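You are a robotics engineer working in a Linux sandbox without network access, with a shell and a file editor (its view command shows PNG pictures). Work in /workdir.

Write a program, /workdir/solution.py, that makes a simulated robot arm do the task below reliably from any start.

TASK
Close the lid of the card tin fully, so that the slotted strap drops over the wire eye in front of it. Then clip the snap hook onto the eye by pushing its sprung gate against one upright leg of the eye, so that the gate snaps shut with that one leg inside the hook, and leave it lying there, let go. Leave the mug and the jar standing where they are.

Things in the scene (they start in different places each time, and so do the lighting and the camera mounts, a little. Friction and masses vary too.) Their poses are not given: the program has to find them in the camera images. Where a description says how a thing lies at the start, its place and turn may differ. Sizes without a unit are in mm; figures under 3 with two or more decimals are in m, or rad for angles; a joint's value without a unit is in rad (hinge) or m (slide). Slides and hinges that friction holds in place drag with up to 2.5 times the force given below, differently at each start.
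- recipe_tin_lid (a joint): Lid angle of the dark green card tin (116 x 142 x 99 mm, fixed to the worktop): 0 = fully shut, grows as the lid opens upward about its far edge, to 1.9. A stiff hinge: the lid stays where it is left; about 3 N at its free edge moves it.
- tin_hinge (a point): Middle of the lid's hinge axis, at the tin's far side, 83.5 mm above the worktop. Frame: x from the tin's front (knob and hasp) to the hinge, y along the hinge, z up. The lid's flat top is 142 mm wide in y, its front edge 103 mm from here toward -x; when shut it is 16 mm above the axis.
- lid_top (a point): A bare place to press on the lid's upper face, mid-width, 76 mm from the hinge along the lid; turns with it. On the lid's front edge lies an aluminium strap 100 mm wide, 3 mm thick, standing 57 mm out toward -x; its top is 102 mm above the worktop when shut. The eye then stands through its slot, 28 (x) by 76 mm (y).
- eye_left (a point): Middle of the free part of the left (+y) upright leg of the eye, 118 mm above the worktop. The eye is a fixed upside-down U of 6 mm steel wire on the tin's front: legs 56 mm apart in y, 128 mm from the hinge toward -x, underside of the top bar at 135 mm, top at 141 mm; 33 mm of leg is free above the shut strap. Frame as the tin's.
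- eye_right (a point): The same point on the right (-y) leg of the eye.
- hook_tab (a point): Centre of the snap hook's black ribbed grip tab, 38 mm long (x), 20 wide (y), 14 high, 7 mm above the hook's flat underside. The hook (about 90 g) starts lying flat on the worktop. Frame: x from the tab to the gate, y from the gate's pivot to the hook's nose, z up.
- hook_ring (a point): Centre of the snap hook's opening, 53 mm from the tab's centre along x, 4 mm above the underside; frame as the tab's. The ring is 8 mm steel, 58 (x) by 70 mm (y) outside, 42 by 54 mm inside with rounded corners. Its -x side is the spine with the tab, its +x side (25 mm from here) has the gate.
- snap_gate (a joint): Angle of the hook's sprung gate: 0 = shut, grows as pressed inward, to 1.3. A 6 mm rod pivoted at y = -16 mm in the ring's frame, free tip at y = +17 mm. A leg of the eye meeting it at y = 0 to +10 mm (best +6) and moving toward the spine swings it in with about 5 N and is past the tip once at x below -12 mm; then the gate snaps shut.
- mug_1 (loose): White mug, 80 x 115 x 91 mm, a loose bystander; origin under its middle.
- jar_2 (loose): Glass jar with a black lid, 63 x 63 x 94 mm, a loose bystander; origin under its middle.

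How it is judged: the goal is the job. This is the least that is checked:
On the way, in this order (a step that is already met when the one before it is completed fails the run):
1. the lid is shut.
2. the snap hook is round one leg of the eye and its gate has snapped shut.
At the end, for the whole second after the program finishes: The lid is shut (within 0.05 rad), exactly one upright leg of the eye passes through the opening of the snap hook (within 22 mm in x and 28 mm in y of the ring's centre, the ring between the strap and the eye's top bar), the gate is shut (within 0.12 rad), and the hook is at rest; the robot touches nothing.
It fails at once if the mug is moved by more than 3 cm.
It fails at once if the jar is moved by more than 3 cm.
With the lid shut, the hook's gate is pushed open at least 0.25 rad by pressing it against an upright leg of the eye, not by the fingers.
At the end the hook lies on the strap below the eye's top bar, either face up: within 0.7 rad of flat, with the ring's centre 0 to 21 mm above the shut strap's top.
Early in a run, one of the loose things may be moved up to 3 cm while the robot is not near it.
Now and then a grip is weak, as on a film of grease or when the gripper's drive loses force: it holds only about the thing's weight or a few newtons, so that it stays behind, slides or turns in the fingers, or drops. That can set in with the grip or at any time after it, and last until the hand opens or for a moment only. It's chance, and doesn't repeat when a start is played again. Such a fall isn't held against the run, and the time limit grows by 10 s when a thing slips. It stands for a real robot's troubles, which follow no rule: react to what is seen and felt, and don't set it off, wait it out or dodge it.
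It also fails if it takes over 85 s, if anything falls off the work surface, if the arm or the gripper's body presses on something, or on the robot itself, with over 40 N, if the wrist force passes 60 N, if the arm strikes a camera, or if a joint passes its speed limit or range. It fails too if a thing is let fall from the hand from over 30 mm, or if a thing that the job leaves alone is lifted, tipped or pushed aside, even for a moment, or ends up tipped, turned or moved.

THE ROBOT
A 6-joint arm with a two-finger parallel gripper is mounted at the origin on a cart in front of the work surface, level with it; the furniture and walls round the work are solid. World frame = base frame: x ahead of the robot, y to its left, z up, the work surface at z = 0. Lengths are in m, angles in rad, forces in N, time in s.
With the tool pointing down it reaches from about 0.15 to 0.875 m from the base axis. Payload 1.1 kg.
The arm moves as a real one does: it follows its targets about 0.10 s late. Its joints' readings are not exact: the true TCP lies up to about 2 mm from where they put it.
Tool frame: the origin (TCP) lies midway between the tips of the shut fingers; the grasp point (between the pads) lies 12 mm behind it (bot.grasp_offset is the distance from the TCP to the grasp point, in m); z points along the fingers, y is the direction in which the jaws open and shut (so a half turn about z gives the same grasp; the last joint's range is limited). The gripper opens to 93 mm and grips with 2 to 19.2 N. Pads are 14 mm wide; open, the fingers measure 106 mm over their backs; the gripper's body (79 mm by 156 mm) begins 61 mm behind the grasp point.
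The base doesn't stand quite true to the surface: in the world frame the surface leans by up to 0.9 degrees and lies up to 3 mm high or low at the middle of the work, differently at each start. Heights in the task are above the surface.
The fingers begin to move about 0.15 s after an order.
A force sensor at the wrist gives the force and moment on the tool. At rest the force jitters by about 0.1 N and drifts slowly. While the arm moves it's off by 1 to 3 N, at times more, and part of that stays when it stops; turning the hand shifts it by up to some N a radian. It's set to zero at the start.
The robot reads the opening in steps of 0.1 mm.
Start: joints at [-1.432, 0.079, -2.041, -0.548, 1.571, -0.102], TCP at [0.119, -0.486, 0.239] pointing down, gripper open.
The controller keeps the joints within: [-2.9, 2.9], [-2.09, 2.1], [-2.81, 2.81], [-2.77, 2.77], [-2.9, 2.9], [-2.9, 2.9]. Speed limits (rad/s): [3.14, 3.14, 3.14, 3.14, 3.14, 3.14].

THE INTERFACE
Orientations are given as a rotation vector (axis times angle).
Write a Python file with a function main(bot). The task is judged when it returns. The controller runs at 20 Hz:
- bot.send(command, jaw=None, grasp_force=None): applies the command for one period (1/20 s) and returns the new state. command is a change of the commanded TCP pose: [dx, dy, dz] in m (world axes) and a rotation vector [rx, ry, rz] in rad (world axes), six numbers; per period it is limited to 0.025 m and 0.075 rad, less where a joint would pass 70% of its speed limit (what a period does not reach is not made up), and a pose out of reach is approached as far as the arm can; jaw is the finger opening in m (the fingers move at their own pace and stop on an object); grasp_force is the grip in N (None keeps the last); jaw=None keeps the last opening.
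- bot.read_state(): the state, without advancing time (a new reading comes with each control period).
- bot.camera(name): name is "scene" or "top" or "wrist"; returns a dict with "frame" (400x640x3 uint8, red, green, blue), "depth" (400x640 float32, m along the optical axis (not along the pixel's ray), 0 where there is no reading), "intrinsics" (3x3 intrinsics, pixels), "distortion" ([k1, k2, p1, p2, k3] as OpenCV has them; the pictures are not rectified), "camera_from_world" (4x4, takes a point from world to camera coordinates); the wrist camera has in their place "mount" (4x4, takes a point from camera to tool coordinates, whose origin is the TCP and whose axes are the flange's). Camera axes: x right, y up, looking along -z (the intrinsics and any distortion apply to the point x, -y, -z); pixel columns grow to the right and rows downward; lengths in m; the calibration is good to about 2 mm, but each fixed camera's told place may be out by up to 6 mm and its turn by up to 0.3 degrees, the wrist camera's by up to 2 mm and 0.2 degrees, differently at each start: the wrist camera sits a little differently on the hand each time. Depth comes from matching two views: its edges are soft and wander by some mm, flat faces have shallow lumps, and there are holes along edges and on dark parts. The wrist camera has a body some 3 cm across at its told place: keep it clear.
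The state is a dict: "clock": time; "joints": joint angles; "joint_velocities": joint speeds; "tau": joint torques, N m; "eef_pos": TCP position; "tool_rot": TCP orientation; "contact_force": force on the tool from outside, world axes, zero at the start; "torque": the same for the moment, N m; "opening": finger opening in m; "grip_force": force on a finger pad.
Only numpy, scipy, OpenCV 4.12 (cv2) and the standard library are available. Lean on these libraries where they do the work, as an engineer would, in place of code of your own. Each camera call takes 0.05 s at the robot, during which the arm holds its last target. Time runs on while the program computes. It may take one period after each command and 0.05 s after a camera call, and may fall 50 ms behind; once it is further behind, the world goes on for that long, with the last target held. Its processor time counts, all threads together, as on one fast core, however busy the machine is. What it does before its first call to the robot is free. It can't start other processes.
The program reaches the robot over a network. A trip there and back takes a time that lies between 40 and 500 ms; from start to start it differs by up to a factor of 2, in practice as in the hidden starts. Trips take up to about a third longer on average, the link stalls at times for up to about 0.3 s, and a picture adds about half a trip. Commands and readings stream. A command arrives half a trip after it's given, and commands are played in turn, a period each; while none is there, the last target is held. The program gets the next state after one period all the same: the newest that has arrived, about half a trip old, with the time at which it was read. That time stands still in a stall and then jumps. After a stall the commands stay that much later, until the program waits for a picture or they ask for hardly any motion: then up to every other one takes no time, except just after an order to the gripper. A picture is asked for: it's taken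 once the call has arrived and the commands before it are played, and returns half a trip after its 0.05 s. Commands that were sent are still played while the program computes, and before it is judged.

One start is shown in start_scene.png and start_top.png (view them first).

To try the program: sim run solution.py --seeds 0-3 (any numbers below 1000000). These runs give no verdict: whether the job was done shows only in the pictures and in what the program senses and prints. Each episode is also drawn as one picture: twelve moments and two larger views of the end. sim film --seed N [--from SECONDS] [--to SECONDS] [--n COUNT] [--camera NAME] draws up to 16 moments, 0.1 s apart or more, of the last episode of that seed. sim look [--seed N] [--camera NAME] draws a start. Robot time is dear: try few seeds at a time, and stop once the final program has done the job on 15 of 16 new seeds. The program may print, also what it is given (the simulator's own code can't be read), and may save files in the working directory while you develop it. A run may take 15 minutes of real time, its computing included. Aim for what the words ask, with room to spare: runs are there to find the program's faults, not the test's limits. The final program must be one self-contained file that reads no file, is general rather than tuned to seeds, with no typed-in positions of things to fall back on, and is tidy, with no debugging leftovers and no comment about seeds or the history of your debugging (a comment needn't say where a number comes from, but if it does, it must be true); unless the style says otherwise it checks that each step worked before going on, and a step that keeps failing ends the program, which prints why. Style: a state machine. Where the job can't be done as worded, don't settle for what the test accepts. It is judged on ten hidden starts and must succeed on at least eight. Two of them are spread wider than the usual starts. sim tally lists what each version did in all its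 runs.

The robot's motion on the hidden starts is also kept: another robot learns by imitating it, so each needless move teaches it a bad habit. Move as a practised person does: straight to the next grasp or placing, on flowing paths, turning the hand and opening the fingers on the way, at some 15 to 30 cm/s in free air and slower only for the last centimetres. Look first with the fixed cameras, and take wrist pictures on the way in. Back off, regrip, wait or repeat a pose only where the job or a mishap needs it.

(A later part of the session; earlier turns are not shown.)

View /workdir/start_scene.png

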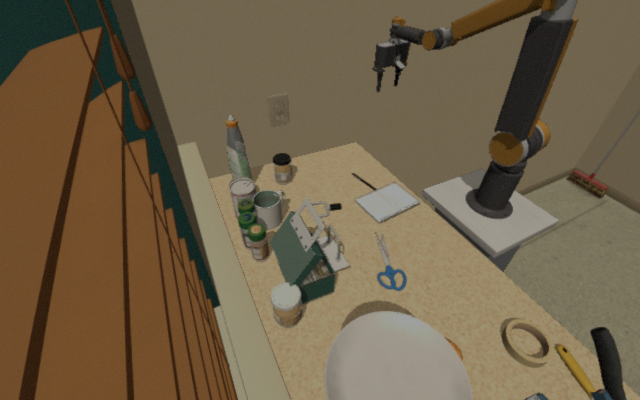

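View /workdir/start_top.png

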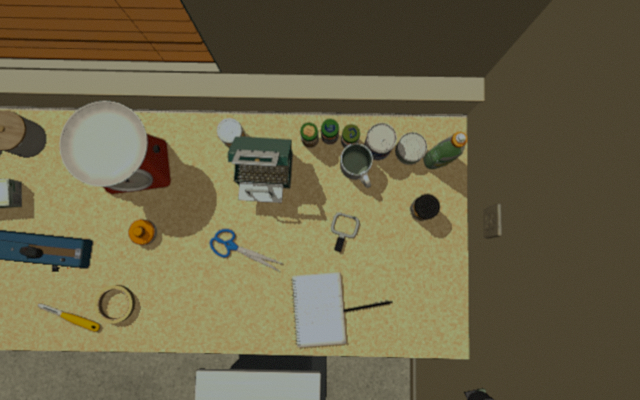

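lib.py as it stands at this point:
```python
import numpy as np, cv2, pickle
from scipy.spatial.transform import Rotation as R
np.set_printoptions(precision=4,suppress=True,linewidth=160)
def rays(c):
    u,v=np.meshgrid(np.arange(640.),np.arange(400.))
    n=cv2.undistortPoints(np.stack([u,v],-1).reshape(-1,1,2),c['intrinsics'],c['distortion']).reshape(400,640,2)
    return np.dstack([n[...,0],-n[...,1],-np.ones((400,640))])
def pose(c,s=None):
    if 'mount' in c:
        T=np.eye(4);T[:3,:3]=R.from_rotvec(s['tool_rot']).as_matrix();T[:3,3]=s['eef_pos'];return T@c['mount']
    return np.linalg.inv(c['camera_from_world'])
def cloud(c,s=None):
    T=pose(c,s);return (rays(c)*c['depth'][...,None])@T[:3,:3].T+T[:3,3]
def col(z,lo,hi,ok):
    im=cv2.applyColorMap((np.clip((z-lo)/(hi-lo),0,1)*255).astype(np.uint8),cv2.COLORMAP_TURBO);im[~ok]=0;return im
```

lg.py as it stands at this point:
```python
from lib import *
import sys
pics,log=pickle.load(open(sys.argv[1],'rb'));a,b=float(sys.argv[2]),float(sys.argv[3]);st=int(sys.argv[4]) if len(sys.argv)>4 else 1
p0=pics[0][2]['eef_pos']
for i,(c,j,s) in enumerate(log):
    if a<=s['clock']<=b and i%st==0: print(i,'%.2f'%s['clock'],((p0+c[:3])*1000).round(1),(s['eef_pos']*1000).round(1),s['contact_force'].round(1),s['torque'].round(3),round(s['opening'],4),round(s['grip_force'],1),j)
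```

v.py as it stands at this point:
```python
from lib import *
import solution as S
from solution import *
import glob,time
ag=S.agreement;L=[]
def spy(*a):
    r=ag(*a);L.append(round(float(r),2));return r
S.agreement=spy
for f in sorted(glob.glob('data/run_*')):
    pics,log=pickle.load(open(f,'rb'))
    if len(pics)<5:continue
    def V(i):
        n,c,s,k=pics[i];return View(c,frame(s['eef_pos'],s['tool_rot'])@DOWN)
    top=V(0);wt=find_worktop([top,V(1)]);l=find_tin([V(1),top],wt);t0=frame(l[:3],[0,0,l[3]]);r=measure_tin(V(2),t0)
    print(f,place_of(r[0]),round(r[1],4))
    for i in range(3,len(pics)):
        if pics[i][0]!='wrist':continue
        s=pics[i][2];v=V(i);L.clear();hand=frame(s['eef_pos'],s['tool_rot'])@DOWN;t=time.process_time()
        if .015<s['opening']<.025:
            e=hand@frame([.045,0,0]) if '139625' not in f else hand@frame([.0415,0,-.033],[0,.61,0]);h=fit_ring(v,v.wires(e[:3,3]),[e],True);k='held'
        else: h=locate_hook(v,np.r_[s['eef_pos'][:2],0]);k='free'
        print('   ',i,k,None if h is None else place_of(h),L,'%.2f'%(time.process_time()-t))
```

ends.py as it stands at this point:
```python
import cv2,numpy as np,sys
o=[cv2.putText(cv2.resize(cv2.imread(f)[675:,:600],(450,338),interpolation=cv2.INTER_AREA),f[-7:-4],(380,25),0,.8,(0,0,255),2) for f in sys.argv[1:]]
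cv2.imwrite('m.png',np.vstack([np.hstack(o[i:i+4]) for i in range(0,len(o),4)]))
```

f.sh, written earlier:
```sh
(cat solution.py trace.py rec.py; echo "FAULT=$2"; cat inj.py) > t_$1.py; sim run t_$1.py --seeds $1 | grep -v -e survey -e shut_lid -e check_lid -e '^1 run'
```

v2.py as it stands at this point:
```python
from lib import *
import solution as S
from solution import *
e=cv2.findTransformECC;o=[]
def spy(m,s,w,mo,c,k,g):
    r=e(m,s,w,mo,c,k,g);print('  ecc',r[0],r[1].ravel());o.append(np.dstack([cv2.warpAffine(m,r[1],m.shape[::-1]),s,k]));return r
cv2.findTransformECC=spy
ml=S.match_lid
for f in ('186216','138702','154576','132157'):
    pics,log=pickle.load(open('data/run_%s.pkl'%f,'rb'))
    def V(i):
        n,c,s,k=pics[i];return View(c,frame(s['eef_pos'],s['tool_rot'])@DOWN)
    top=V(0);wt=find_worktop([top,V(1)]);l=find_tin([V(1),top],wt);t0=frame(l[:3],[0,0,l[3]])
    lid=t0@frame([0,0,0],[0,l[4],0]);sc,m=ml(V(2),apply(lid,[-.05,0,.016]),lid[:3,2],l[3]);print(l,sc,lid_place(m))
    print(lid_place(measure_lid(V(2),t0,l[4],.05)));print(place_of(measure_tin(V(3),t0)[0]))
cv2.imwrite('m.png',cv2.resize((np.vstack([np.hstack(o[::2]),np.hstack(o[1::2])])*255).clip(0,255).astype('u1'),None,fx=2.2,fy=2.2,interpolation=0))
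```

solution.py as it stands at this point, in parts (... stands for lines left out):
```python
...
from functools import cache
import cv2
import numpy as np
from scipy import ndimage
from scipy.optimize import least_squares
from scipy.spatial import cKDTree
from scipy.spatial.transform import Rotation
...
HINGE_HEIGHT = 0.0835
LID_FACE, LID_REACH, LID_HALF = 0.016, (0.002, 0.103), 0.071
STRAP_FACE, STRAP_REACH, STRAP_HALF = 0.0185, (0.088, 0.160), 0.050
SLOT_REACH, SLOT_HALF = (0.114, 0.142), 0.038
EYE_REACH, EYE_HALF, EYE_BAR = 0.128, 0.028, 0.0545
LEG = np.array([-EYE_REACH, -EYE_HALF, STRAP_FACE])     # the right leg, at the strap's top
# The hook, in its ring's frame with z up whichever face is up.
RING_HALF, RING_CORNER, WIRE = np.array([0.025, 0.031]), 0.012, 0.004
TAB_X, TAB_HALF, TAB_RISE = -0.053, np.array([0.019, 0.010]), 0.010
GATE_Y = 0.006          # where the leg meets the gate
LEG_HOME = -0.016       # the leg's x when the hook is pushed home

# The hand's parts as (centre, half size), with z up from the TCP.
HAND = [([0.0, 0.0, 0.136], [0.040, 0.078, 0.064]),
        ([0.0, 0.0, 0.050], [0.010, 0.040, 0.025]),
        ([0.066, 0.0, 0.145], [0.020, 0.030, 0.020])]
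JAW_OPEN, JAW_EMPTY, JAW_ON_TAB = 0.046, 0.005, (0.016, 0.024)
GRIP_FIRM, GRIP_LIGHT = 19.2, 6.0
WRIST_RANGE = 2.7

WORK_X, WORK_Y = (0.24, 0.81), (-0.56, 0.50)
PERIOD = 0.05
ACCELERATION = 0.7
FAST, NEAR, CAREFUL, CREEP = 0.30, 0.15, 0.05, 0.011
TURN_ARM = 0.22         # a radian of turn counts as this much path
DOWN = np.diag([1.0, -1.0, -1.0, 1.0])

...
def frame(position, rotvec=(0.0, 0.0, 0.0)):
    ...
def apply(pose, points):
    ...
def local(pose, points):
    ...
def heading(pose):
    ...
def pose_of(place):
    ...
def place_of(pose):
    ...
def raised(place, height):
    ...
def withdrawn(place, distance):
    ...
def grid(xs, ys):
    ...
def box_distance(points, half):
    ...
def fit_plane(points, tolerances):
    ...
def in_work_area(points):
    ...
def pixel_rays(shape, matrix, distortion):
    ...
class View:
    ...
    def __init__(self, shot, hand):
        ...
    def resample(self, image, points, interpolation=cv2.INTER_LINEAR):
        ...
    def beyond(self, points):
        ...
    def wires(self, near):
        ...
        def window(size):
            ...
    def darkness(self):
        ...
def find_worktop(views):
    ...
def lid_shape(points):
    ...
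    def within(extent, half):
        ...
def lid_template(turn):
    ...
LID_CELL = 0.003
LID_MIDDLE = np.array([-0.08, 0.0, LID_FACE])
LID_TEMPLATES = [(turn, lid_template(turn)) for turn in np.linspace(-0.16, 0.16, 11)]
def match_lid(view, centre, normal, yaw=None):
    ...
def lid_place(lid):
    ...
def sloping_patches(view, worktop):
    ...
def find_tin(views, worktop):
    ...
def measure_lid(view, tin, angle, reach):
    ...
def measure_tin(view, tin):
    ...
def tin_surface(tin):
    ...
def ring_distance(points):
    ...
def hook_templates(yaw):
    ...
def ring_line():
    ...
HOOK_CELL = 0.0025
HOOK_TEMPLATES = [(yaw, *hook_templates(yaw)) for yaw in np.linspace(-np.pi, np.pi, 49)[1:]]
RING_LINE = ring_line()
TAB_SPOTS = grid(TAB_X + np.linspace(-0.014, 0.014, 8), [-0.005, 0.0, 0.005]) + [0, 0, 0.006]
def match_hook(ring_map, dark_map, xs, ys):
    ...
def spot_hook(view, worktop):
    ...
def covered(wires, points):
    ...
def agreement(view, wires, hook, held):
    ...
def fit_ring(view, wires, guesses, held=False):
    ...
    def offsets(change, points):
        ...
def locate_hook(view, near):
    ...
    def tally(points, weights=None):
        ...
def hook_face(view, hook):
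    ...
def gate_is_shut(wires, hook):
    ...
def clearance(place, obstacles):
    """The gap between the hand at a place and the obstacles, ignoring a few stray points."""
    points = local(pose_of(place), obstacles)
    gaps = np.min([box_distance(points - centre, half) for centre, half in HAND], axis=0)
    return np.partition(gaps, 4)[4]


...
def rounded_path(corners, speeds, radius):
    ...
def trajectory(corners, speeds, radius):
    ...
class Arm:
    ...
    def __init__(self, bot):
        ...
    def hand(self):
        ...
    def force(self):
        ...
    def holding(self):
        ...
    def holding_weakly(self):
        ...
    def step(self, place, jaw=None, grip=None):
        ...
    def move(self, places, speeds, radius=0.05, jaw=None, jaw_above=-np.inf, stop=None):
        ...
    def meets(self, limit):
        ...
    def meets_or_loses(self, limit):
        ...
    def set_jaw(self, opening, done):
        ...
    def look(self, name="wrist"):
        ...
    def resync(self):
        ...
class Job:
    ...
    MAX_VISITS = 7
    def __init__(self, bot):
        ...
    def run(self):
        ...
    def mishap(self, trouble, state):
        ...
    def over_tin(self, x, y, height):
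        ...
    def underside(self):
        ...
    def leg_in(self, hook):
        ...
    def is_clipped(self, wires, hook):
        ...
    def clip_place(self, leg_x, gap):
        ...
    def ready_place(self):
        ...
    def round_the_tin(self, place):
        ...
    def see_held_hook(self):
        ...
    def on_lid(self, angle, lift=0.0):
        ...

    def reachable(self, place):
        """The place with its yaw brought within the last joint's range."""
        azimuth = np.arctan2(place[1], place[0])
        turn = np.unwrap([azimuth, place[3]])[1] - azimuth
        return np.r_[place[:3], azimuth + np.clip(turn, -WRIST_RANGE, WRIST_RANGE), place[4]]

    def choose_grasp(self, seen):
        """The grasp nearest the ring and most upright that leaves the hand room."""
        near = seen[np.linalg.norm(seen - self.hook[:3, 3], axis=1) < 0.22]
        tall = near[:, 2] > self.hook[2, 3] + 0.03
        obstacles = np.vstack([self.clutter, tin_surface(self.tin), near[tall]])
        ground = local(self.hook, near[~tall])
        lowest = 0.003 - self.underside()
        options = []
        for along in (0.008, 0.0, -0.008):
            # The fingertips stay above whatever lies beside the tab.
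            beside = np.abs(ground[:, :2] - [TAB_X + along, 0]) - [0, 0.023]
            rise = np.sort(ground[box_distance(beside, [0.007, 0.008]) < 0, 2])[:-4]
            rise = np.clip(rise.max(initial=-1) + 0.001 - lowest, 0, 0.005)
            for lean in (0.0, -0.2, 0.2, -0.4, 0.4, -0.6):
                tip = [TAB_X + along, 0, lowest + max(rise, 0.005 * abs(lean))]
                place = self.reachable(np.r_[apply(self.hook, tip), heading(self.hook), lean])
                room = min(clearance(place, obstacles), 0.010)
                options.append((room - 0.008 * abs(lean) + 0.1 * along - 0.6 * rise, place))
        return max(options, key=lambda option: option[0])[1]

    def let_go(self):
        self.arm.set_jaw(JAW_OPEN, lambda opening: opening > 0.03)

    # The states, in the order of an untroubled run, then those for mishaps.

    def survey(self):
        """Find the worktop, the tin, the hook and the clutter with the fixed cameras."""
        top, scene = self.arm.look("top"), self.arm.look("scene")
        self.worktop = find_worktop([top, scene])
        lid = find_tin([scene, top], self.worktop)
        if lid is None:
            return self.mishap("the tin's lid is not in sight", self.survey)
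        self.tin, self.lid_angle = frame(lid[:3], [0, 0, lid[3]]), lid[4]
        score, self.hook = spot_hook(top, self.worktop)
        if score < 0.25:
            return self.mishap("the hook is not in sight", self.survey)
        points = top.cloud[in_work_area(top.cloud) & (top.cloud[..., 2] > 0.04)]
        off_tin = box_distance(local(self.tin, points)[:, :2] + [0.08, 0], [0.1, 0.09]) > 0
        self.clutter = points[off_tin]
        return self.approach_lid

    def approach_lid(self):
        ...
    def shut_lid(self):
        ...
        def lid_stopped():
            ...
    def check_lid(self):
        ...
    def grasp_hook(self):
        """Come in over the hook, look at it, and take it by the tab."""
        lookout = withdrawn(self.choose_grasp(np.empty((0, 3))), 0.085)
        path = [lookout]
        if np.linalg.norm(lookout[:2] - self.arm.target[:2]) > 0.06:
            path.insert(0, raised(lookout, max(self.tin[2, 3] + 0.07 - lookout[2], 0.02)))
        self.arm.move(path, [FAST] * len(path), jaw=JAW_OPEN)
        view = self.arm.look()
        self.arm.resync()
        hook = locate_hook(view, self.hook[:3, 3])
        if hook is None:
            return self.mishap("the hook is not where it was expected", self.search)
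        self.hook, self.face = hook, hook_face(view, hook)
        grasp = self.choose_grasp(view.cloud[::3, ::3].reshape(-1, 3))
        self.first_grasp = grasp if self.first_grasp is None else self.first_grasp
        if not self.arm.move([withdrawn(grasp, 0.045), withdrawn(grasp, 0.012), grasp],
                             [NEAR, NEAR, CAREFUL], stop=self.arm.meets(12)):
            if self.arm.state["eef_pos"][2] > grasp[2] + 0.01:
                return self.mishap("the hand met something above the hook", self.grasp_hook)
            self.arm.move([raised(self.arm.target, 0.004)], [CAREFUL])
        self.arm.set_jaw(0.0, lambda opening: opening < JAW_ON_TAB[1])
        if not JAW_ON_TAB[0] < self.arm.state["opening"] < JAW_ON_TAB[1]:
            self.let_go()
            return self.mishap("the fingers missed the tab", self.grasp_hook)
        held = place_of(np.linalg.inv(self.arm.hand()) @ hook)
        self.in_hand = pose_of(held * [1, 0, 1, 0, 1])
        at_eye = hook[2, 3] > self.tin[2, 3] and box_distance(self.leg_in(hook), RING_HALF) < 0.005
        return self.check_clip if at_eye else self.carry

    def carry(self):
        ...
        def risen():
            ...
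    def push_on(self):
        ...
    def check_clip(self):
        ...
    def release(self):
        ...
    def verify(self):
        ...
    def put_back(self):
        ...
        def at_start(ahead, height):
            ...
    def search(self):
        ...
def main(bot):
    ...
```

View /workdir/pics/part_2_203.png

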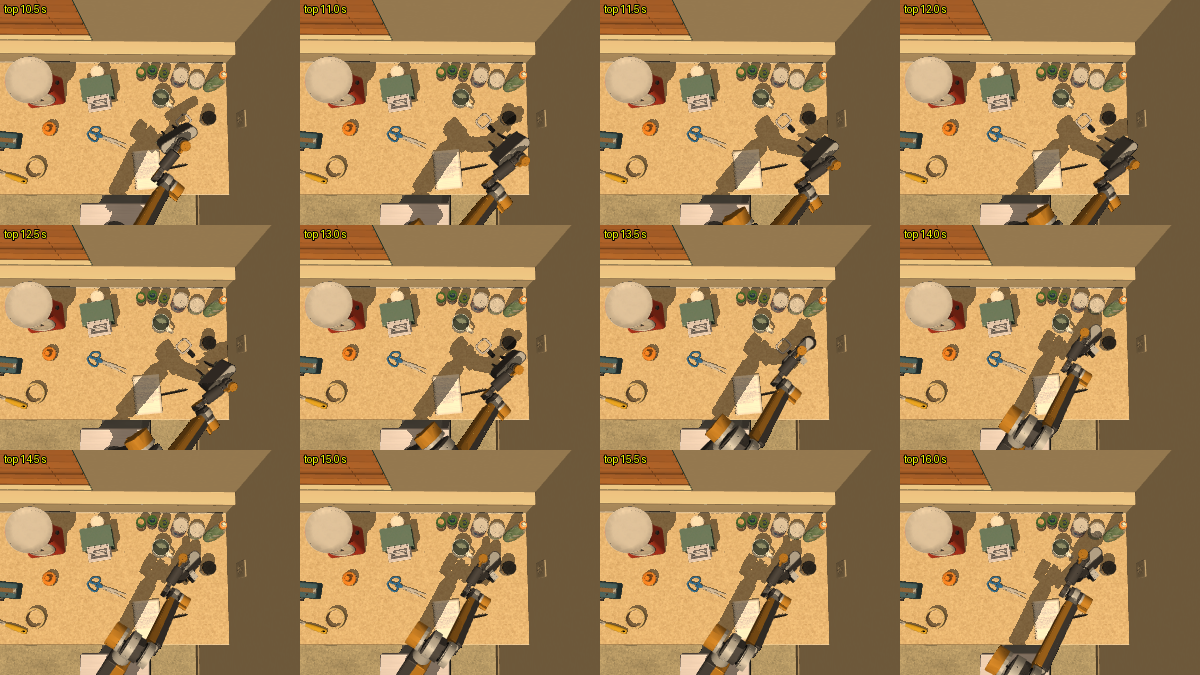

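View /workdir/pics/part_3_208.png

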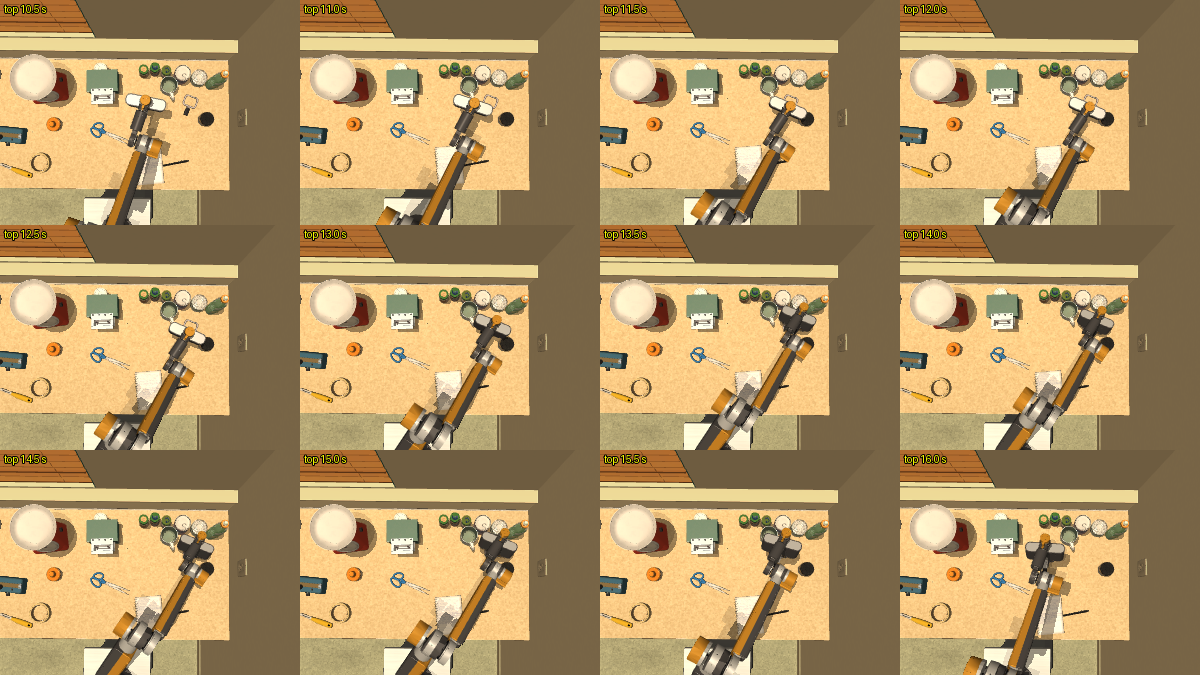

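```bash
cd /workdir; cat solution.py trace.py rec.py > t.py; sim run t.py --seeds 203 | grep -e grasp_hook -e data/ -e peaks;  sim tally | tail -1; sim run t.py --seeds 208 | grep -e grasp_hook -e data/ -e peaks; sim tally | tail -1
cat > v5.py <<'E'
from lib import *
from solution import *
import glob,os
o=[]
for f in sorted(glob.glob('data/run*'),key=os.path.getmtime)[-2:]:
    pics,log=pickle.load(open(f,'rb'));print(f)
    def V(i):
        n,c,s,k=pics[i];return View(c,frame(s['eef_pos'],s['tool_rot'])@DOWN)
    top=V(0);wt=find_worktop([top,V(1)]);h0=spot_hook(top,wt)[1];v=V(4);h=locate_hook(v,h0[:3,3]);print(place_of(h0),place_of(h))
    im=np.zeros((600,600,3),'u1')
    for vv,c in ((V(1),(255,80,0)),(top,(0,255,0)),(v,(0,0,255))):
        p=local(h,vv.cloud.reshape(-1,3));p=p[(p[:,2]>.06)&(abs(p[:,0]+.053)<.15)&(abs(p[:,1])<.15)]
        for q in p:cv2.circle(im,(int(300-q[1]*2000),int(300-(q[0]+.053)*2000)),1,c)
    cv2.rectangle(im,(300-156,300-16-80),(300+156,300-16+80),(255,255,255));o.append(im)
    F=[(round(s['clock'],1),s['contact_force'].round(1)) for c,j,s in log if 11<s['clock']<17 and np.linalg.norm(s['contact_force'])>3];print(F)
P=[]
for f in glob.glob('data/start*'):
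    d=pickle.load(open(f,'rb'));s=d['s'];p=local(frame(s['eef_pos'],s['tool_rot'])@DOWN,View(d['scene'],None).cloud.reshape(-1,3));P.append(p[(abs(p[:,:2])<.11).all(1)&(p[:,2]>0)&(p[:,2]<.2)])
P=np.vstack(P);im=np.zeros((600,600,3),'u1')
for q in P:im[int(599-q[2]*2000-150),int(300-q[1]*2000)]=255
im[449-145]=(0,0,255);o.append(im)
cv2.imwrite('m.png',np.hstack(o))
E
python3 v5.py
```

View /workdir/m.png

```text
  peaks (forces smoothed over 0.04 s; joint_speed as a share of its limit): {'wrist_N': 20.14, 'joint_speed': 0.32}
      [14.9] grasp_hook F [ 0.8 -0.2 -0.4] inhand [ 0.0426  0.      0.0158  0.     -0.3952] face 1 open 0.0198 leg [0.3051 0.2156]
    data/run_157987.pkl
version 21, t.py: 1 runs, on seeds 203; peak wrist force 20 N, highest fall 0 mm, largest shift of a thing to be left alone 0 mm
  peaks (forces smoothed over 0.04 s; joint_speed as a share of its limit): {'wrist_N': 21.71, 'joint_speed': 0.35}
      [14.2] grasp_hook F [0.8 0.4 0.7] inhand [ 0.0414  0.     -0.0327  0.      0.608 ] face 1 open 0.0232 leg [-0.1436  0.3633]
      [25.4] grasp_hook F [0.4 0.  0.7] inhand [ 0.0482  0.     -0.037   0.      0.6053] face 1 open 0.0197 leg [-0.1359  0.3643]
    data/run_157105.pkl
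version 21, t.py: 2 runs, on seeds 203,208; peak wrist force 22 N, highest fall 0 mm, largest shift of a thing to be left alone 0 mm
data/run_157987.pkl
[ 0.5175 -0.3175  0.0066  0.7854 -0.    ] [ 0.5406 -0.3266  0.0057  0.7654  0.0025]
[(15.7, array([ 1.8,  0.6, -3.2]))]
data/run_157105.pkl
[ 0.6075 -0.3225  0.0026 -0.3927  0.    ] [ 0.6217 -0.352   0.0058 -0.3909  0.0051]
[]
```

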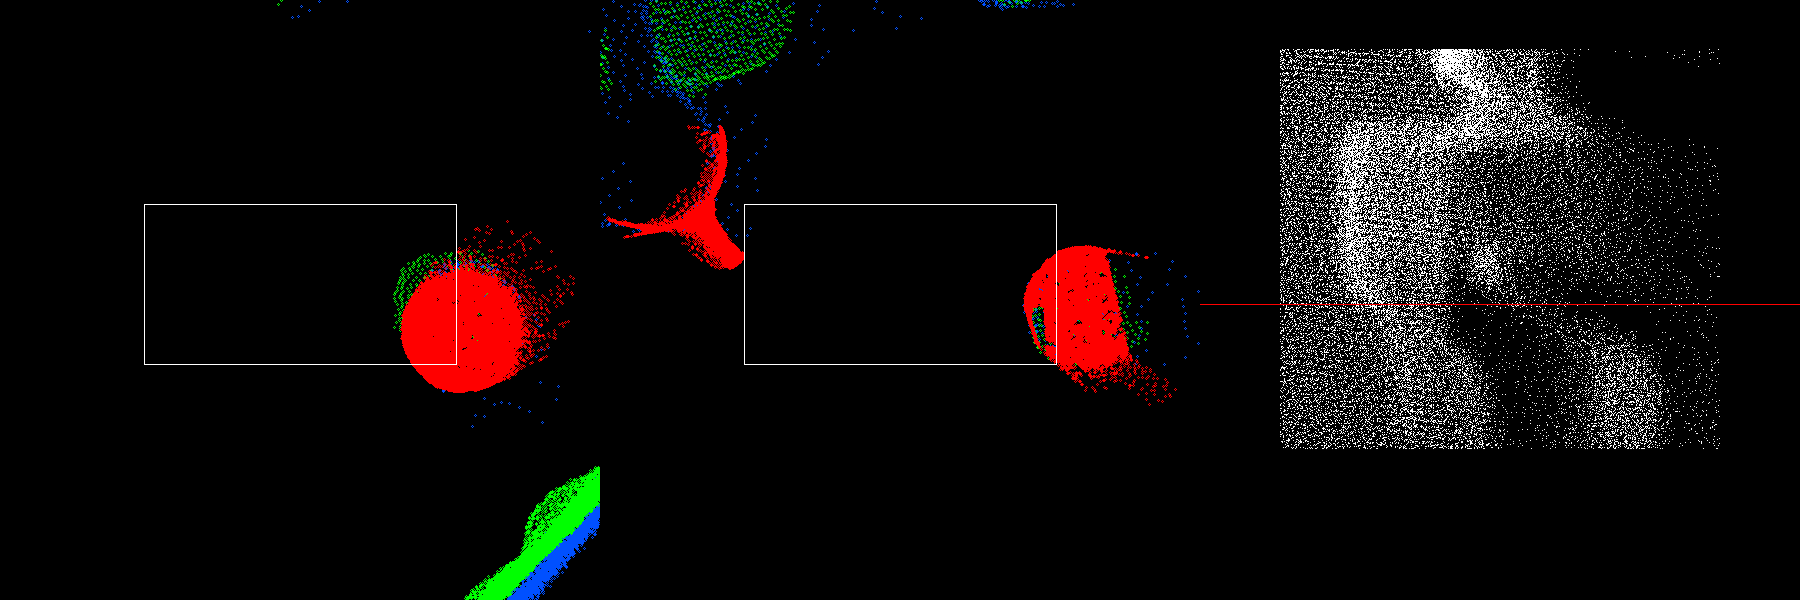

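```bash
cd /workdir; cp solution.py good_v20.py; python3 lg.py data/run_157105.pkl 14.1 18 3 | cut -c1-140
python3 - <<'E'
s=open('solution.py').read()
s=s.replace("HAND = [([0.0, 0.0, 0.136], [0.040, 0.078, 0.064]),\n","HAND = [([0.0, 0.0, 0.136], [0.030, 0.078, 0.064]),\n        ([0.0, 0.0, 0.136], [0.040, 0.040, 0.064]),\n")
a=s.index("    def choose_grasp");b=s.index("    def let_go")
s=s[:a]+'''    def choose_grasp(self, seen):
        """The grasp nearest the ring, most upright and most square that leaves the hand room."""
        def around(points):
            return points[np.linalg.norm(points - self.hook[:3, 3], axis=1) < 0.22]

        seen = around(seen)
        tall = seen[:, 2] > self.hook[2, 3] + 0.03
        obstacles = np.vstack([around(self.clutter), tin_surface(self.tin), seen[tall]])
        ground = local(self.hook, seen[~tall])
        lowest = 0.003 - self.underside()
        options = []
        for along, turn in ((0.008, 0), (0, 0), (-0.008, 0), (0.003, 0.25), (0.003, -0.25),
                            (0, 0.4), (0, -0.4)):
            # The fingertips stay above whatever lies beside the tab.
            grip = frame([TAB_X + along, 0, 0], [0, 0, turn])
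            beside = np.abs(local(grip, ground)[:, :2]) - [0, 0.024]
            rise = np.sort(ground[box_distance(beside, [0.006, 0.006]) < 0, 2])[:-4]
            rise = np.clip(rise.max(initial=-1) + 0.001 - lowest, 0, 0.005)
            for lean in (0.0, -0.2, 0.2, -0.4, 0.4, -0.6):
                tip = apply(self.hook, [TAB_X + along, 0, lowest + max(rise, 0.005 * abs(lean))])
                cost = (0.008 * abs(lean) + 0.004 * abs(lean - self.arm.target[4])
                        + 0.012 * abs(turn) + 0.1 * (0.008 - along) + 0.6 * rise)
                options.append((cost, self.reachable(np.r_[tip, heading(self.hook) + turn, lean])))
        best, best_cost = None, np.inf
        for cost, place in sorted(options, key=lambda option: option[0]):
            if cost < best_cost:
                cost += max(ROOM - clearance(place, obstacles), 0)
                if cost < best_cost:
                    best, best_cost = place, cost
        return best

'''+s[b:]
s=s.replace("WRIST_RANGE = 2.7\n","WRIST_RANGE = 2.7\nROOM = 0.015            # the gap wanted between the hand and anything else\n")
s=s.replace('''        if not self.arm.move([withdrawn(grasp, 0.045), withdrawn(grasp, 0.012), grasp],
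''','''        # Any turning is done before the hand comes down between its neighbours.
        lined_up = min(0.045 + 0.15 * np.abs(grasp - self.arm.target)[3:].sum(), 0.085)
        if not self.arm.move([withdrawn(grasp, lined_up), withdrawn(grasp, 0.012), grasp],
''')
s=s.replace("(0.016, 0.024)","(0.016, 0.031)")
open('solution.py','w').write(s)
E
cat > v.py <<'E'
from lib import *
from solution import *
import glob,os,time,types
for f,i in (('157987',4),('157105',4),('139625',3),('170679',3),('186216',4),('132157',4),('143960',3)):
    pics,log=pickle.load(open('data/run_%s.pkl'%f,'rb'))
    def V(i):
        n,c,s,k=pics[i];return View(c,frame(s['eef_pos'],s['tool_rot'])@DOWN)
    top=V(0);wt=find_worktop([top,V(1)]);l=find_tin([V(1),top],wt);t0=frame(l[:3],[0,0,l[3]])
    j=Job.__new__(Job);j.tin=measure_tin(V(i-1),t0)[0];j.face=1;j.hook=spot_hook(top,wt)[1];j.arm=types.SimpleNamespace(target=np.zeros(5))
    p = top.cloud[in_work_area(top.cloud) & (top.cloud[..., 2] > 0.04)];j.clutter=p[box_distance(local(t0, p)[:, :2] + [0.08, 0], [0.1, 0.09]) > 0]
    g0=j.choose_grasp(np.empty((0,3)));a=(g0[3]-heading(j.hook),g0[4]);j.arm.target=g0;v=V(i);j.hook=locate_hook(v,j.hook[:3,3]);seen=v.cloud[::3,::3].reshape(-1,3)
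    t=time.process_time();g=j.choose_grasp(seen);t=time.process_time()-t
    print(f,np.array(a),'->',np.array([g[3]-heading(j.hook),g[4]]),local(j.hook,g[:3]),np.array([clearance(g,o) for o in (j.clutter,tin_surface(j.tin),seen[seen[:,2]>.04])]),'%.2f'%t)
E
python3 v.py
```

```text
234 14.17 [ 572.7 -331.8    8.1] [ 572.7 -332.4    9.2] [0.7 0.4 0.8] [0.112 0.259 0.007] 0.0379 0.0 None
237 14.32 [ 572.7 -331.8   11.3] [ 572.8 -332.5    9.3] [0.7 0.3 0.7] [ 0.107  0.278 -0.004] 0.0195 19.1 None
240 14.45 [ 572.7 -331.8   28.4] [ 572.8 -332.5    9.3] [0.6 0.3 0.4] [ 0.122  0.303 -0.004] 0.0195 19.1 None
243 14.62 [ 572.7 -331.8   60.2] [ 572.7 -332.5    9.7] [ 0.9  0.4 -0.3] [0.121 0.314 0.001] 0.0195 19.1 None
246 14.77 [ 572.6 -331.3   97.1] [ 572.3 -332.2   22.2] [ 1.2  0.1 -1.3] [0.174 0.393 0.003] 0.0195 19.1 None
249 14.92 [ 570.  -318.4  126.8] [ 572.5 -332.3   50.4] [ 0.6  0.1 -2.6] [0.199 0.443 0.018] 0.0191 19.2 None
252 15.04 [ 564.2 -289.5  137.3] [ 573.  -332.6   82.4] [ 1.9 -0.7  0.9] [ 0.138  0.354 -0.011] 0.0191 19.2 None
255 15.18 [ 557.1 -253.6  137.4] [ 571.9 -327.5  114.6] [1.4 0.  0.3] [ 0.115  0.342 -0.033] 0.0191 19.2 None
258 15.37 [ 549.1 -213.6  137.4] [ 566.4 -298.8  137.7] [-0.2  0.5  0.4] [0.123 0.345 0.   ] 0.0191 19.2 None
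261 15.52 [ 541.1 -173.6  137.4] [ 559.3 -264.7  138.6] [ 0.5 -0.7 -0.5] [ 0.103  0.381 -0.006] 0.0191 19.2 None
264 15.67 [ 533.1 -133.5  137.4] [ 551.5 -225.1  138.1] [ 1.1 -0.2 -0.3] [0.098 0.386 0.008] 0.0191 19.2 None
267 15.80 [525.1 -92.9 136.6] [ 544.4 -189.5  138.2] [1.  0.2 0.4] [0.067 0.398 0.016] 0.0191 19.2 None
270 15.80 [517.2 -51.  133.2] [ 544.4 -189.5  138.2] [1.  0.2 0.4] [0.067 0.398 0.016] 0.0191 19.2 None
273 16.09 [510.1 -11.5 127.9] [ 531.2 -122.5  138.3] [0.2 0.9 0.3] [0.098 0.423 0.057] 0.0191 19.2 None
276 16.26 [505.5  14.7 124.2] [ 528.5 -110.3  138.3] [ 0.4 -0.7  0.6] [-0.066  0.374 -0.056] 0.0191 19.2 None
279 16.41 [503.3  26.6 122.5] [521.1 -70.9 136.3] [ 1.1 -0.3  0. ] [-0.008  0.42   0.015] 0.0191 19.2 None
282 16.56 [503.2  27.4 122.4] [514.  -29.1 132.9] [ 0.3  0.7 -0.7] [0.016 0.4   0.021] 0.0191 19.2 None
285 17.31 [503.7  24.9 122.5] [503.4  26.3 123.5] [ 0.8  0.4 -0. ] [-0.009  0.396  0.006] 0.0191 19.2 None
288 17.46 [506.5  11.5 123.2] [503.3  26.5 123.4] [ 0.9  0.5 -0.1] [-0.003  0.409  0.005] 0.0191 19.2 None
291 17.61 [511.7 -13.5 124.6] [504.1  24.9 124.3] [ 0.8  1.  -0.7] [0.028 0.404 0.034] 0.0191 19.2 None
294 17.73 [518.8 -47.  126.4] [506.1  15.1 124.9] [ 1.3  1.1 -0.1] [0.017 0.411 0.015] 0.0191 19.2 None
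297 17.91 [529.4 -84.  127.7] [511.5 -11.9 126.1] [1.8 1.5 0.1] [0.018 0.475 0.029] 0.0191 19.2 None
157987 [-0.4 -0.4] -> [0.4 0.4] [-0.053  0.     0.001] [0.0064 0.2469 0.0135] 0.26
157105 [0. 0.] -> [-0.4 -0.6] [-0.053 -0.     0.002] [0.022  0.2186 0.0113] 0.33
139625 [ 0.  -0.2] -> [ 0.  -0.6] [-0.053  0.     0.002] [0.1894 0.0186 0.021 ] 0.16
170679 [0. 0.] -> [ 0.  -0.2] [-0.061 -0.     0.   ] [0.0143 0.3096 0.0171] 0.09
186216 [-0.  0.] -> [0. 0.] [-0.045 -0.    -0.001] [0.0652 0.1836 0.0998] 0.07
132157 [0. 0.] -> [0. 0.] [-0.045  0.    -0.001] [0.0298 0.1792 0.0212] 0.06
143960 [0. 0.] -> [-0.  0.] [-0.045 -0.    -0.001] [0.0691 0.1402 0.0782] 0.06
```

```bash
cd /workdir; python3 - <<'E'
s=open('solution.py').read()
s=s.replace("max(ROOM - clearance(place, obstacles), 0)","max(ROOM - clearance(place, obstacles), 0) ** 2 / ROOM")
s=s.replace("0.1 * (0.008 - along)","0.2 * (0.008 - along)").replace("max(rise, 0.005 * abs(lean))","max(rise, 0.003 * abs(lean))")
s=s.replace("axis=1) < 0.22]","axis=1) < 0.28]")
s=s.replace("points = top.cloud[in_work_area(top.cloud) & (top.cloud[..., 2] > 0.04)]","points = top.cloud[(top.cloud[..., 0] > WORK_X[0]) & (top.cloud[..., 2] > 0.04)]")
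s=s.replace('''    points = local(pose_of(place), obstacles)
''','''    points = local(pose_of(place), obstacles)
    points = points[(np.abs(points[:, 0]) < 0.11) & (np.abs(points[:, 1]) < 0.10)]
    if len(points) < 5:
        return np.inf
''')
open('solution.py','w').write(s)
E
python3 v.py; cat solution.py trace.py rec.py > t.py; for s in 203 208; do sim run t.py --seeds $s | grep -v -e _lid -e survey; done;  sim tally | tail -1
```

```text
157987 [-0.25 -0.6 ] -> [-0.4 -0.6] [-0.053   0.      0.0008] [0.0136    inf 0.0049] 0.13
157105 [0. 0.] -> [-0.25 -0.6 ] [-0.05   -0.      0.0008] [0.0082    inf 0.0108] 0.13
139625 [ 0.  -0.4] -> [ 0.  -0.6] [-0.045   0.      0.0008] [   inf 0.012  0.0166] 0.08
170679 [0. 0.] -> [-0.  0.] [-0.045  0.    -0.001] [0.0098    inf 0.0136] 0.05
186216 [-0.  0.] -> [0. 0.] [-0.045 -0.    -0.001] [0.0652    inf    inf] 0.05
132157 [0. 0.] -> [0. 0.] [-0.045  0.    -0.001] [0.0298    inf 0.0212] 0.05
143960 [0. 0.] -> [-0.  0.] [-0.045 -0.    -0.001] [inf inf inf] 0.05
seed 203: ran (23.44 s, 0.44 s of it while the program computed)
  peaks (forces smoothed over 0.04 s; joint_speed as a share of its limit): {'wrist_N': 20.25, 'joint_speed': 0.35}
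  printed:
      [15.1] grasp_hook F [1.9 0.  0. ] inhand [ 0.046   0.      0.0178  0.     -0.3631] face 1 open 0.0249 leg [0.3628 0.0505]
      [17.6] carry F [ 0.9 -0.3 -1.4] 
      [19.9] push_on F [ 0.8  0.3 -1.4] inhand [ 0.049  -0.0117  0.0164 -0.2219 -0.3029] face 1 open 0.0220 leg [-0.0041  0.0068]
      [20.4] check_clip F [ 0.5 -0.  -1. ] inhand [ 0.0492 -0.0114  0.0162 -0.2185 -0.298 ] face 1 open 0.0220 leg [-0.016   0.0063]
      [20.9] release F [ 0.6  0.1 -0.3] 
      [22.1] verify F [ 0.9 -0.2 -0.3] leg [-0.0177  0.0065] hook [-0.1102 -0.0343  0.0247  0.0078  0.0081]
    Done: the lid is shut and the hook lies clipped round one leg of the eye.
    data/run_157987.pkl
seed 203 drawn, picture: /workdir/pics/film_66_203.png
1 run
seed 208: ran (22.47 s, 0.38 s of it while the program computed)
  peaks (forces smoothed over 0.04 s; joint_speed as a share of its limit): {'wrist_N': 22.1, 'joint_speed': 0.32}
  printed:
      [14.3] grasp_hook F [2.2 1.9 1.1] inhand [ 0.0387  0.     -0.0292  0.      0.5533] face 1 open 0.0259 leg [-0.2632  0.304 ]
      [16.6] carry F [ 1.9  0.8 -1. ] 
      [18.9] push_on F [ 0.6  0.5 -0.2] inhand [ 0.0401  0.0059 -0.0305  0.1381  0.6095] face 1 open 0.0199 leg [-0.0019  0.0053]
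      [19.3] check_clip F [ 1.1  0.4 -0.3] inhand [ 0.0408  0.0022 -0.0311  0.0479  0.6174] face 1 open 0.0199 leg [-0.0169  0.0093]
      [20.0] release F [0.7 0.8 0.5] 
      [21.0] verify F [1.1 0.4 0.4] leg [-0.017   0.0097] hook [-0.1109 -0.0381  0.0229 -0.0066  0.0491]
    Done: the lid is shut and the hook lies clipped round one leg of the eye.
    data/run_157105.pkl
seed 208 drawn, picture: /workdir/pics/film_67_208.png
1 run
The program as it stands hasn't run.
```

```bash
cd /workdir; sim tally | tail -3; python3 - <<'E'
s=open('solution.py').read()
s=s.replace('''        self.in_hand = pose_of(held * [1, 0, 1, 0, 1])
''','''        self.in_hand = pose_of(held * [1, 0.5, 1, 0.5, 1])  # the pads partly square the hook
''')
s=s.replace("        self.first_grasp = grasp if self.first_grasp is None else self.first_grasp\n","        self.first_grasp = grasp if self.first_grasp is None else self.first_grasp\n")
open('solution.py','w').write(s)
E
awk 'length>100' solution.py; sim run solution.py --seeds 300-307 | grep -v -e printed -e drawn | paste - - - | sed 's/peaks (.*limit)//'; sim tally | tail -1
```

```text
version 21, t.py: 2 runs, on seeds 203,208; peak wrist force 22 N, highest fall 0 mm, largest shift of a thing to be left alone 0 mm
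version 22, t.py: 2 runs, on seeds 203,208; peak wrist force 22 N, highest fall 0 mm, largest shift of a thing to be left alone 0 mm
The program as it stands hasn't run.
seed 300: ran (20.7 s, 0.36 s of it while the program computed)	  : {'wrist_N': 17.65, 'joint_speed': 0.22}	    Done: the lid is shut and the hook lies clipped round one leg of the eye.
seed 301: ran (19.37 s, 0.37 s of it while the program computed)	  : {'wrist_N': 20.24, 'joint_speed': 0.27}	    Done: the lid is shut and the hook lies clipped round one leg of the eye.
seed 302: ran (18.31 s, 0.38 s of it while the program computed)	  : {'wrist_N': 13.9, 'joint_speed': 0.21}	    Done: the lid is shut and the hook lies clipped round one leg of the eye.
seed 303: ran (21.37 s, 0.33 s of it while the program computed)	  : {'wrist_N': 18.87, 'joint_speed': 0.38}	    Done: the lid is shut and the hook lies clipped round one leg of the eye.
seed 304: ran (19.46 s, 0.33 s of it while the program computed)	  : {'wrist_N': 16.55, 'joint_speed': 0.21}	    Done: the lid is shut and the hook lies clipped round one leg of the eye.
seed 305: ran (21.57 s, 0.37 s of it while the program computed)	  : {'wrist_N': 28.07, 'joint_speed': 0.24}	    Done: the lid is shut and the hook lies clipped round one leg of the eye.
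seed 306: ran (20.01 s, 0.38 s of it while the program computed)	  : {'wrist_N': 17.46, 'joint_speed': 0.42}	    Done: the lid is shut and the hook lies clipped round one leg of the eye.
seed 307: ran (20.22 s, 0.37 s of it while the program computed)	  : {'wrist_N': 18.16, 'joint_speed': 0.22}	    Done: the lid is shut and the hook lies clipped round one leg of the eye.
8 run		
version 23, solution.py as it stands: 8 runs, on seeds 300-307; peak wrist force 28 N, highest fall 0 mm, largest shift of a thing to be left alone 0 mm
```

```bash
cd /workdir; sim run solution.py --seeds 308-315 | grep -v -e printed -e drawn | sed 's/peaks (.*limit)//'; sim tally | tail -1; python3 ends.py pics/film_*_3[01][0-9].png
```

View /workdir/m.png

```text
seed 308: ran (19.97 s, 0.36 s of it while the program computed)
  : {'wrist_N': 19.71, 'joint_speed': 0.3}
    Done: the lid is shut and the hook lies clipped round one leg of the eye.
seed 309: ran (19.74 s, 0.28 s of it while the program computed)
  : {'wrist_N': 18.43, 'joint_speed': 0.21}
    Done: the lid is shut and the hook lies clipped round one leg of the eye.
seed 310: ran (19.86 s, 0.4 s of it while the program computed)
  : {'wrist_N': 18.46, 'joint_speed': 0.22}
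    Done: the lid is shut and the hook lies clipped round one leg of the eye.
seed 311: ran (19.27 s, 0.23 s of it while the program computed)
  : {'wrist_N': 15.49, 'joint_speed': 0.34}
    Done: the lid is shut and the hook lies clipped round one leg of the eye.
seed 312: ran (18.77 s, 0.33 s of it while the program computed)
  : {'wrist_N': 15.02, 'joint_speed': 0.22}
    Done: the lid is shut and the hook lies clipped round one leg of the eye.
seed 313: ran (19.97 s, 0.28 s of it while the program computed)
  : {'wrist_N': 12.34, 'joint_speed': 0.32}
    Done: the lid is shut and the hook lies clipped round one leg of the eye.
seed 314: ran (18.7 s, 0.28 s of it while the program computed)
  : {'wrist_N': 13.66, 'joint_speed': 0.23}
    Done: the lid is shut and the hook lies clipped round one leg of the eye.
seed 315: ran (19.94 s, 0.32 s of it while the program computed)
  : {'wrist_N': 14.97, 'joint_speed': 0.2}
    Done: the lid is shut and the hook lies clipped round one leg of the eye.
8 run
version 23, solution.py as it stands: 16 runs, on seeds 300-315; peak wrist force 28 N, highest fall 0 mm, largest shift of a thing to be left alone 0 mm
```

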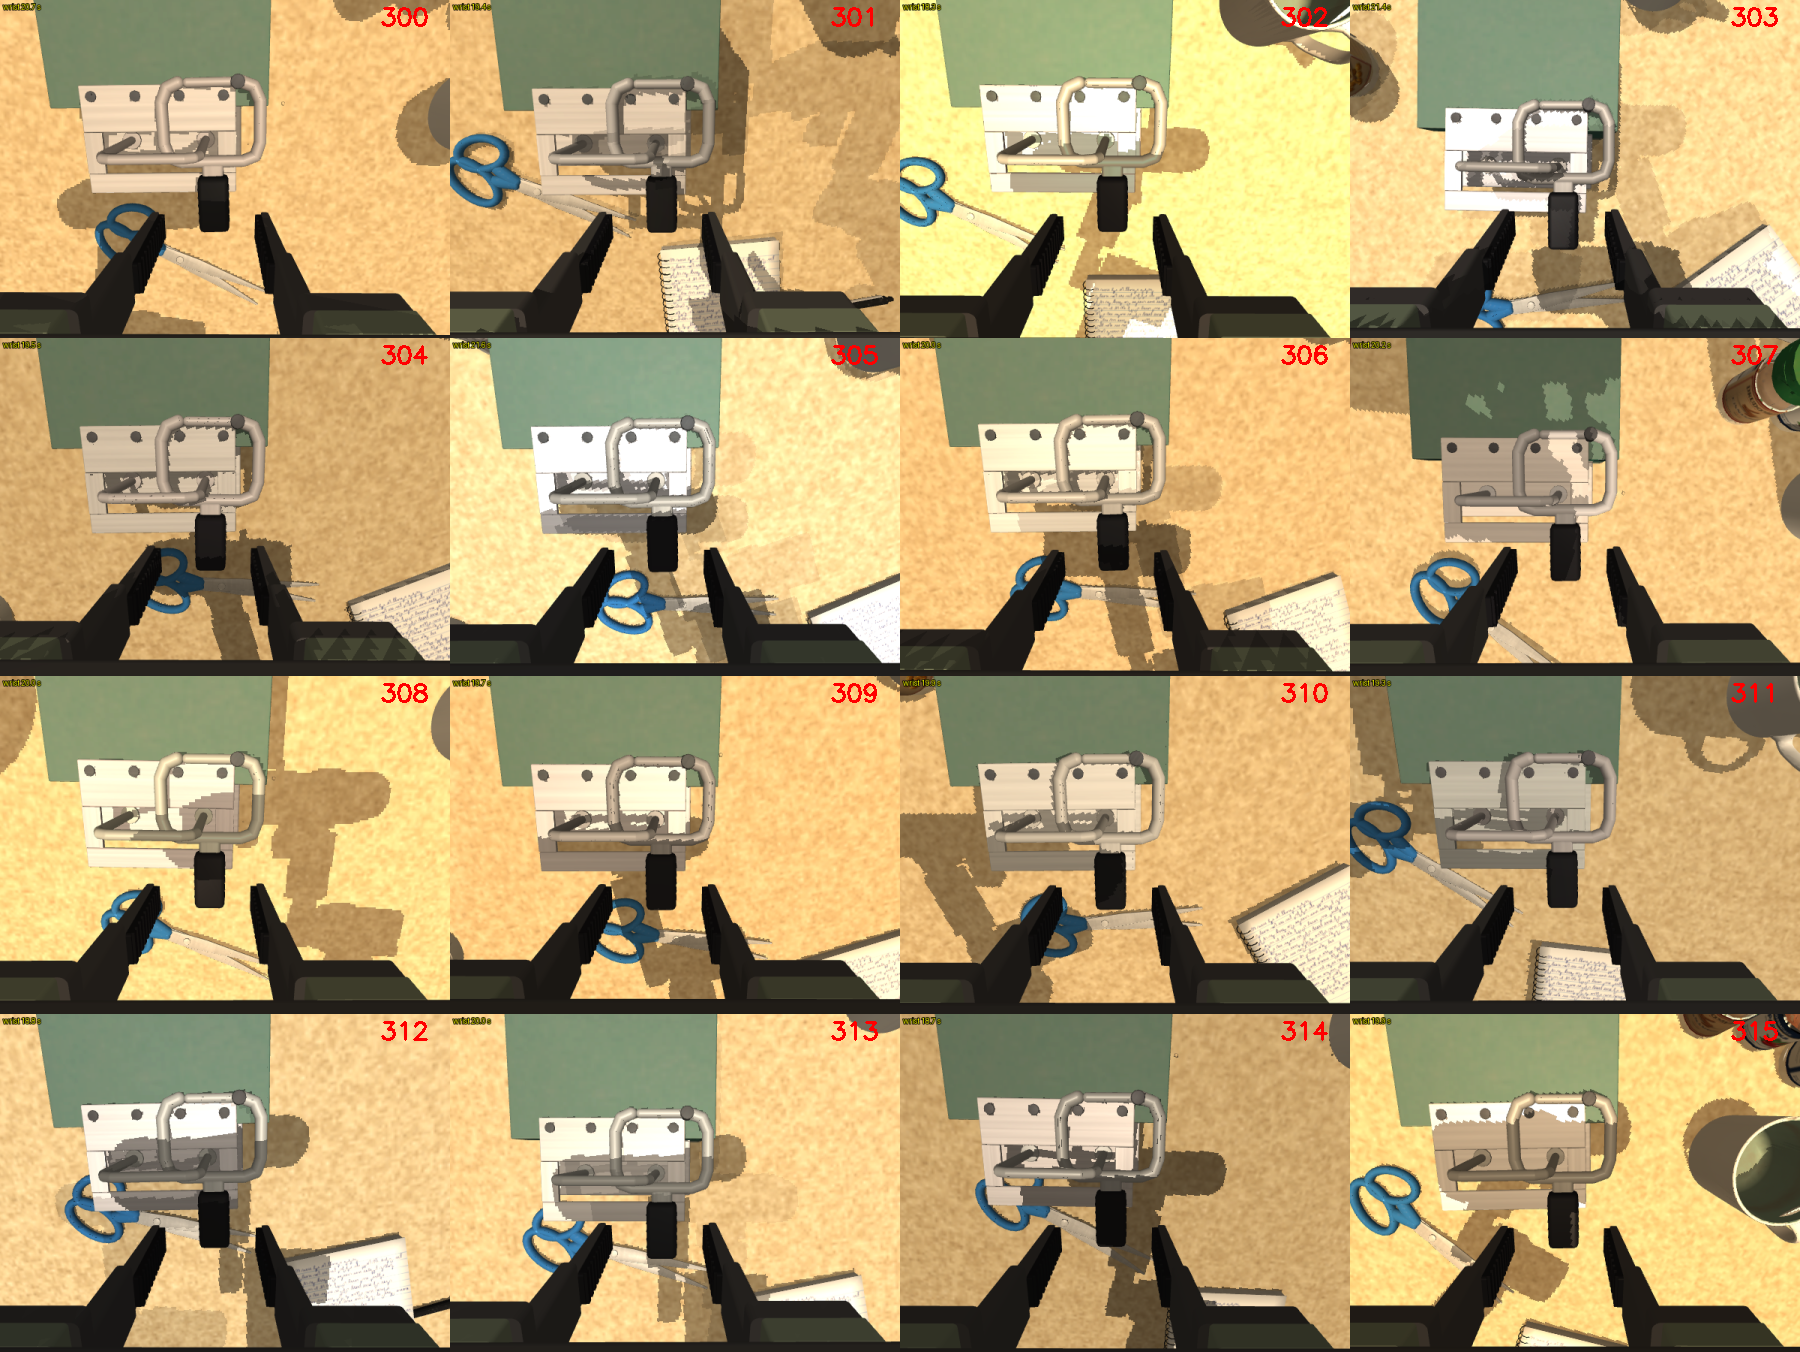

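```bash
cd /workdir; sh f.sh 400 "('carry',26,'weak',5)" | grep -v -e '\] '; sh f.sh 401 "('push_on',8,0.024,5)" | grep -v -e '\] '; sim tally | tail -3; mkdir -p dev; mv *.py *.sh o o10 o11 m.png data dev/ 2>/dev/null; mv dev/solution.py .; rm -rf __pycache__; grep -n -i -e seed -e 'open(' -e debug solution.py; grep -n '#' solution.py | grep -v -- ----; wc -l solution.py; ls
```

```text
seed 400: ran (29.37 s, 0.46 s of it while the program computed)
  peaks (forces smoothed over 0.04 s; joint_speed as a share of its limit): {'wrist_N': 14.78, 'joint_speed': 0.34}
  printed:
      FAULT ('carry', 26, 'weak', 5)
    13.8 s: the grip is weak; next: put_back
    Done: the lid is shut and the hook lies clipped round one leg of the eye.
    data/run_133152.pkl
seed 400 drawn, picture: /workdir/pics/film_84_400.png
seed 401: ran (31.66 s, 0.78 s of it while the program computed)
  peaks (forces smoothed over 0.04 s; joint_speed as a share of its limit): {'wrist_N': 17.32, 'joint_speed': 0.39}
  printed:
      FAULT ('push_on', 8, 0.024, 5)
    16.7 s: the hook has left the fingers; next: verify
    18.6 s: the hook does not lie clipped on the strap; next: grasp_hook
    Done: the lid is shut and the hook lies clipped round one leg of the eye.
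    data/run_178854.pkl
seed 401 drawn, picture: /workdir/pics/film_85_401.png
version 23, solution.py as it stands: 16 runs, on seeds 300-315; peak wrist force 28 N, highest fall 0 mm, largest shift of a thing to be left alone 0 mm
version 24, t_400.py: 1 runs, on seeds 400; peak wrist force 15 N, highest fall 4 mm, largest shift of a thing to be left alone 0 mm
version 25, t_401.py: 1 runs, on seeds 401; peak wrist force 17 N, highest fall 25 mm, largest shift of a thing to be left alone 0 mm
17:# The tin, in its hinge's frame. A "reach" is a distance from the hinge along the lid.
23:LEG = np.array([-EYE_REACH, -EYE_HALF, STRAP_FACE])     # the right leg, at the strap's top
25:# The hook, in its ring's frame with z up whichever face is up.
28:GATE_Y = 0.006          # where the leg meets the gate
29:LEG_HOME = -0.016       # the leg's x when the hook is pushed home
31:# The hand's parts as (centre, half size), with z up from the TCP.
39:ROOM = 0.015            # the gap wanted between the hand and anything else
45:TURN_ARM = 0.22         # a radian of turn counts as this much path
320:    # The eye is fixed, so its height over the strap tells the lid's angle.
698:        # A steep lid is met further out, which keeps the hand's body above the strap.
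699:        # The push ends well inside the strap's edge, on which a fingertip can catch.
723:            # The fingertips stay above whatever lies beside the tab.
744:    # The states, in the order of an untroubled run, then those for mishaps.
791:        # The loaded arm gives outward; pressing a little inward keeps the force upright.
828:        # Any turning is done before the hand comes down between its neighbours.
840:        self.in_hand = pose_of(held * [1, 0.5, 1, 0.5, 1])  # the pads partly square the hook
851:        if overlap > 0:     # a hook that lies under the strap is drawn out before it is lifted
943:        self.arm.step(self.arm.target, grip=GRIP_LIGHT)     # lets the hook pivot
955:            # Leaning back in front of the tin shows the worktop under the strap too.
975 solution.py
dev
pics
solution.py
start_scene.png
start_top.png
```

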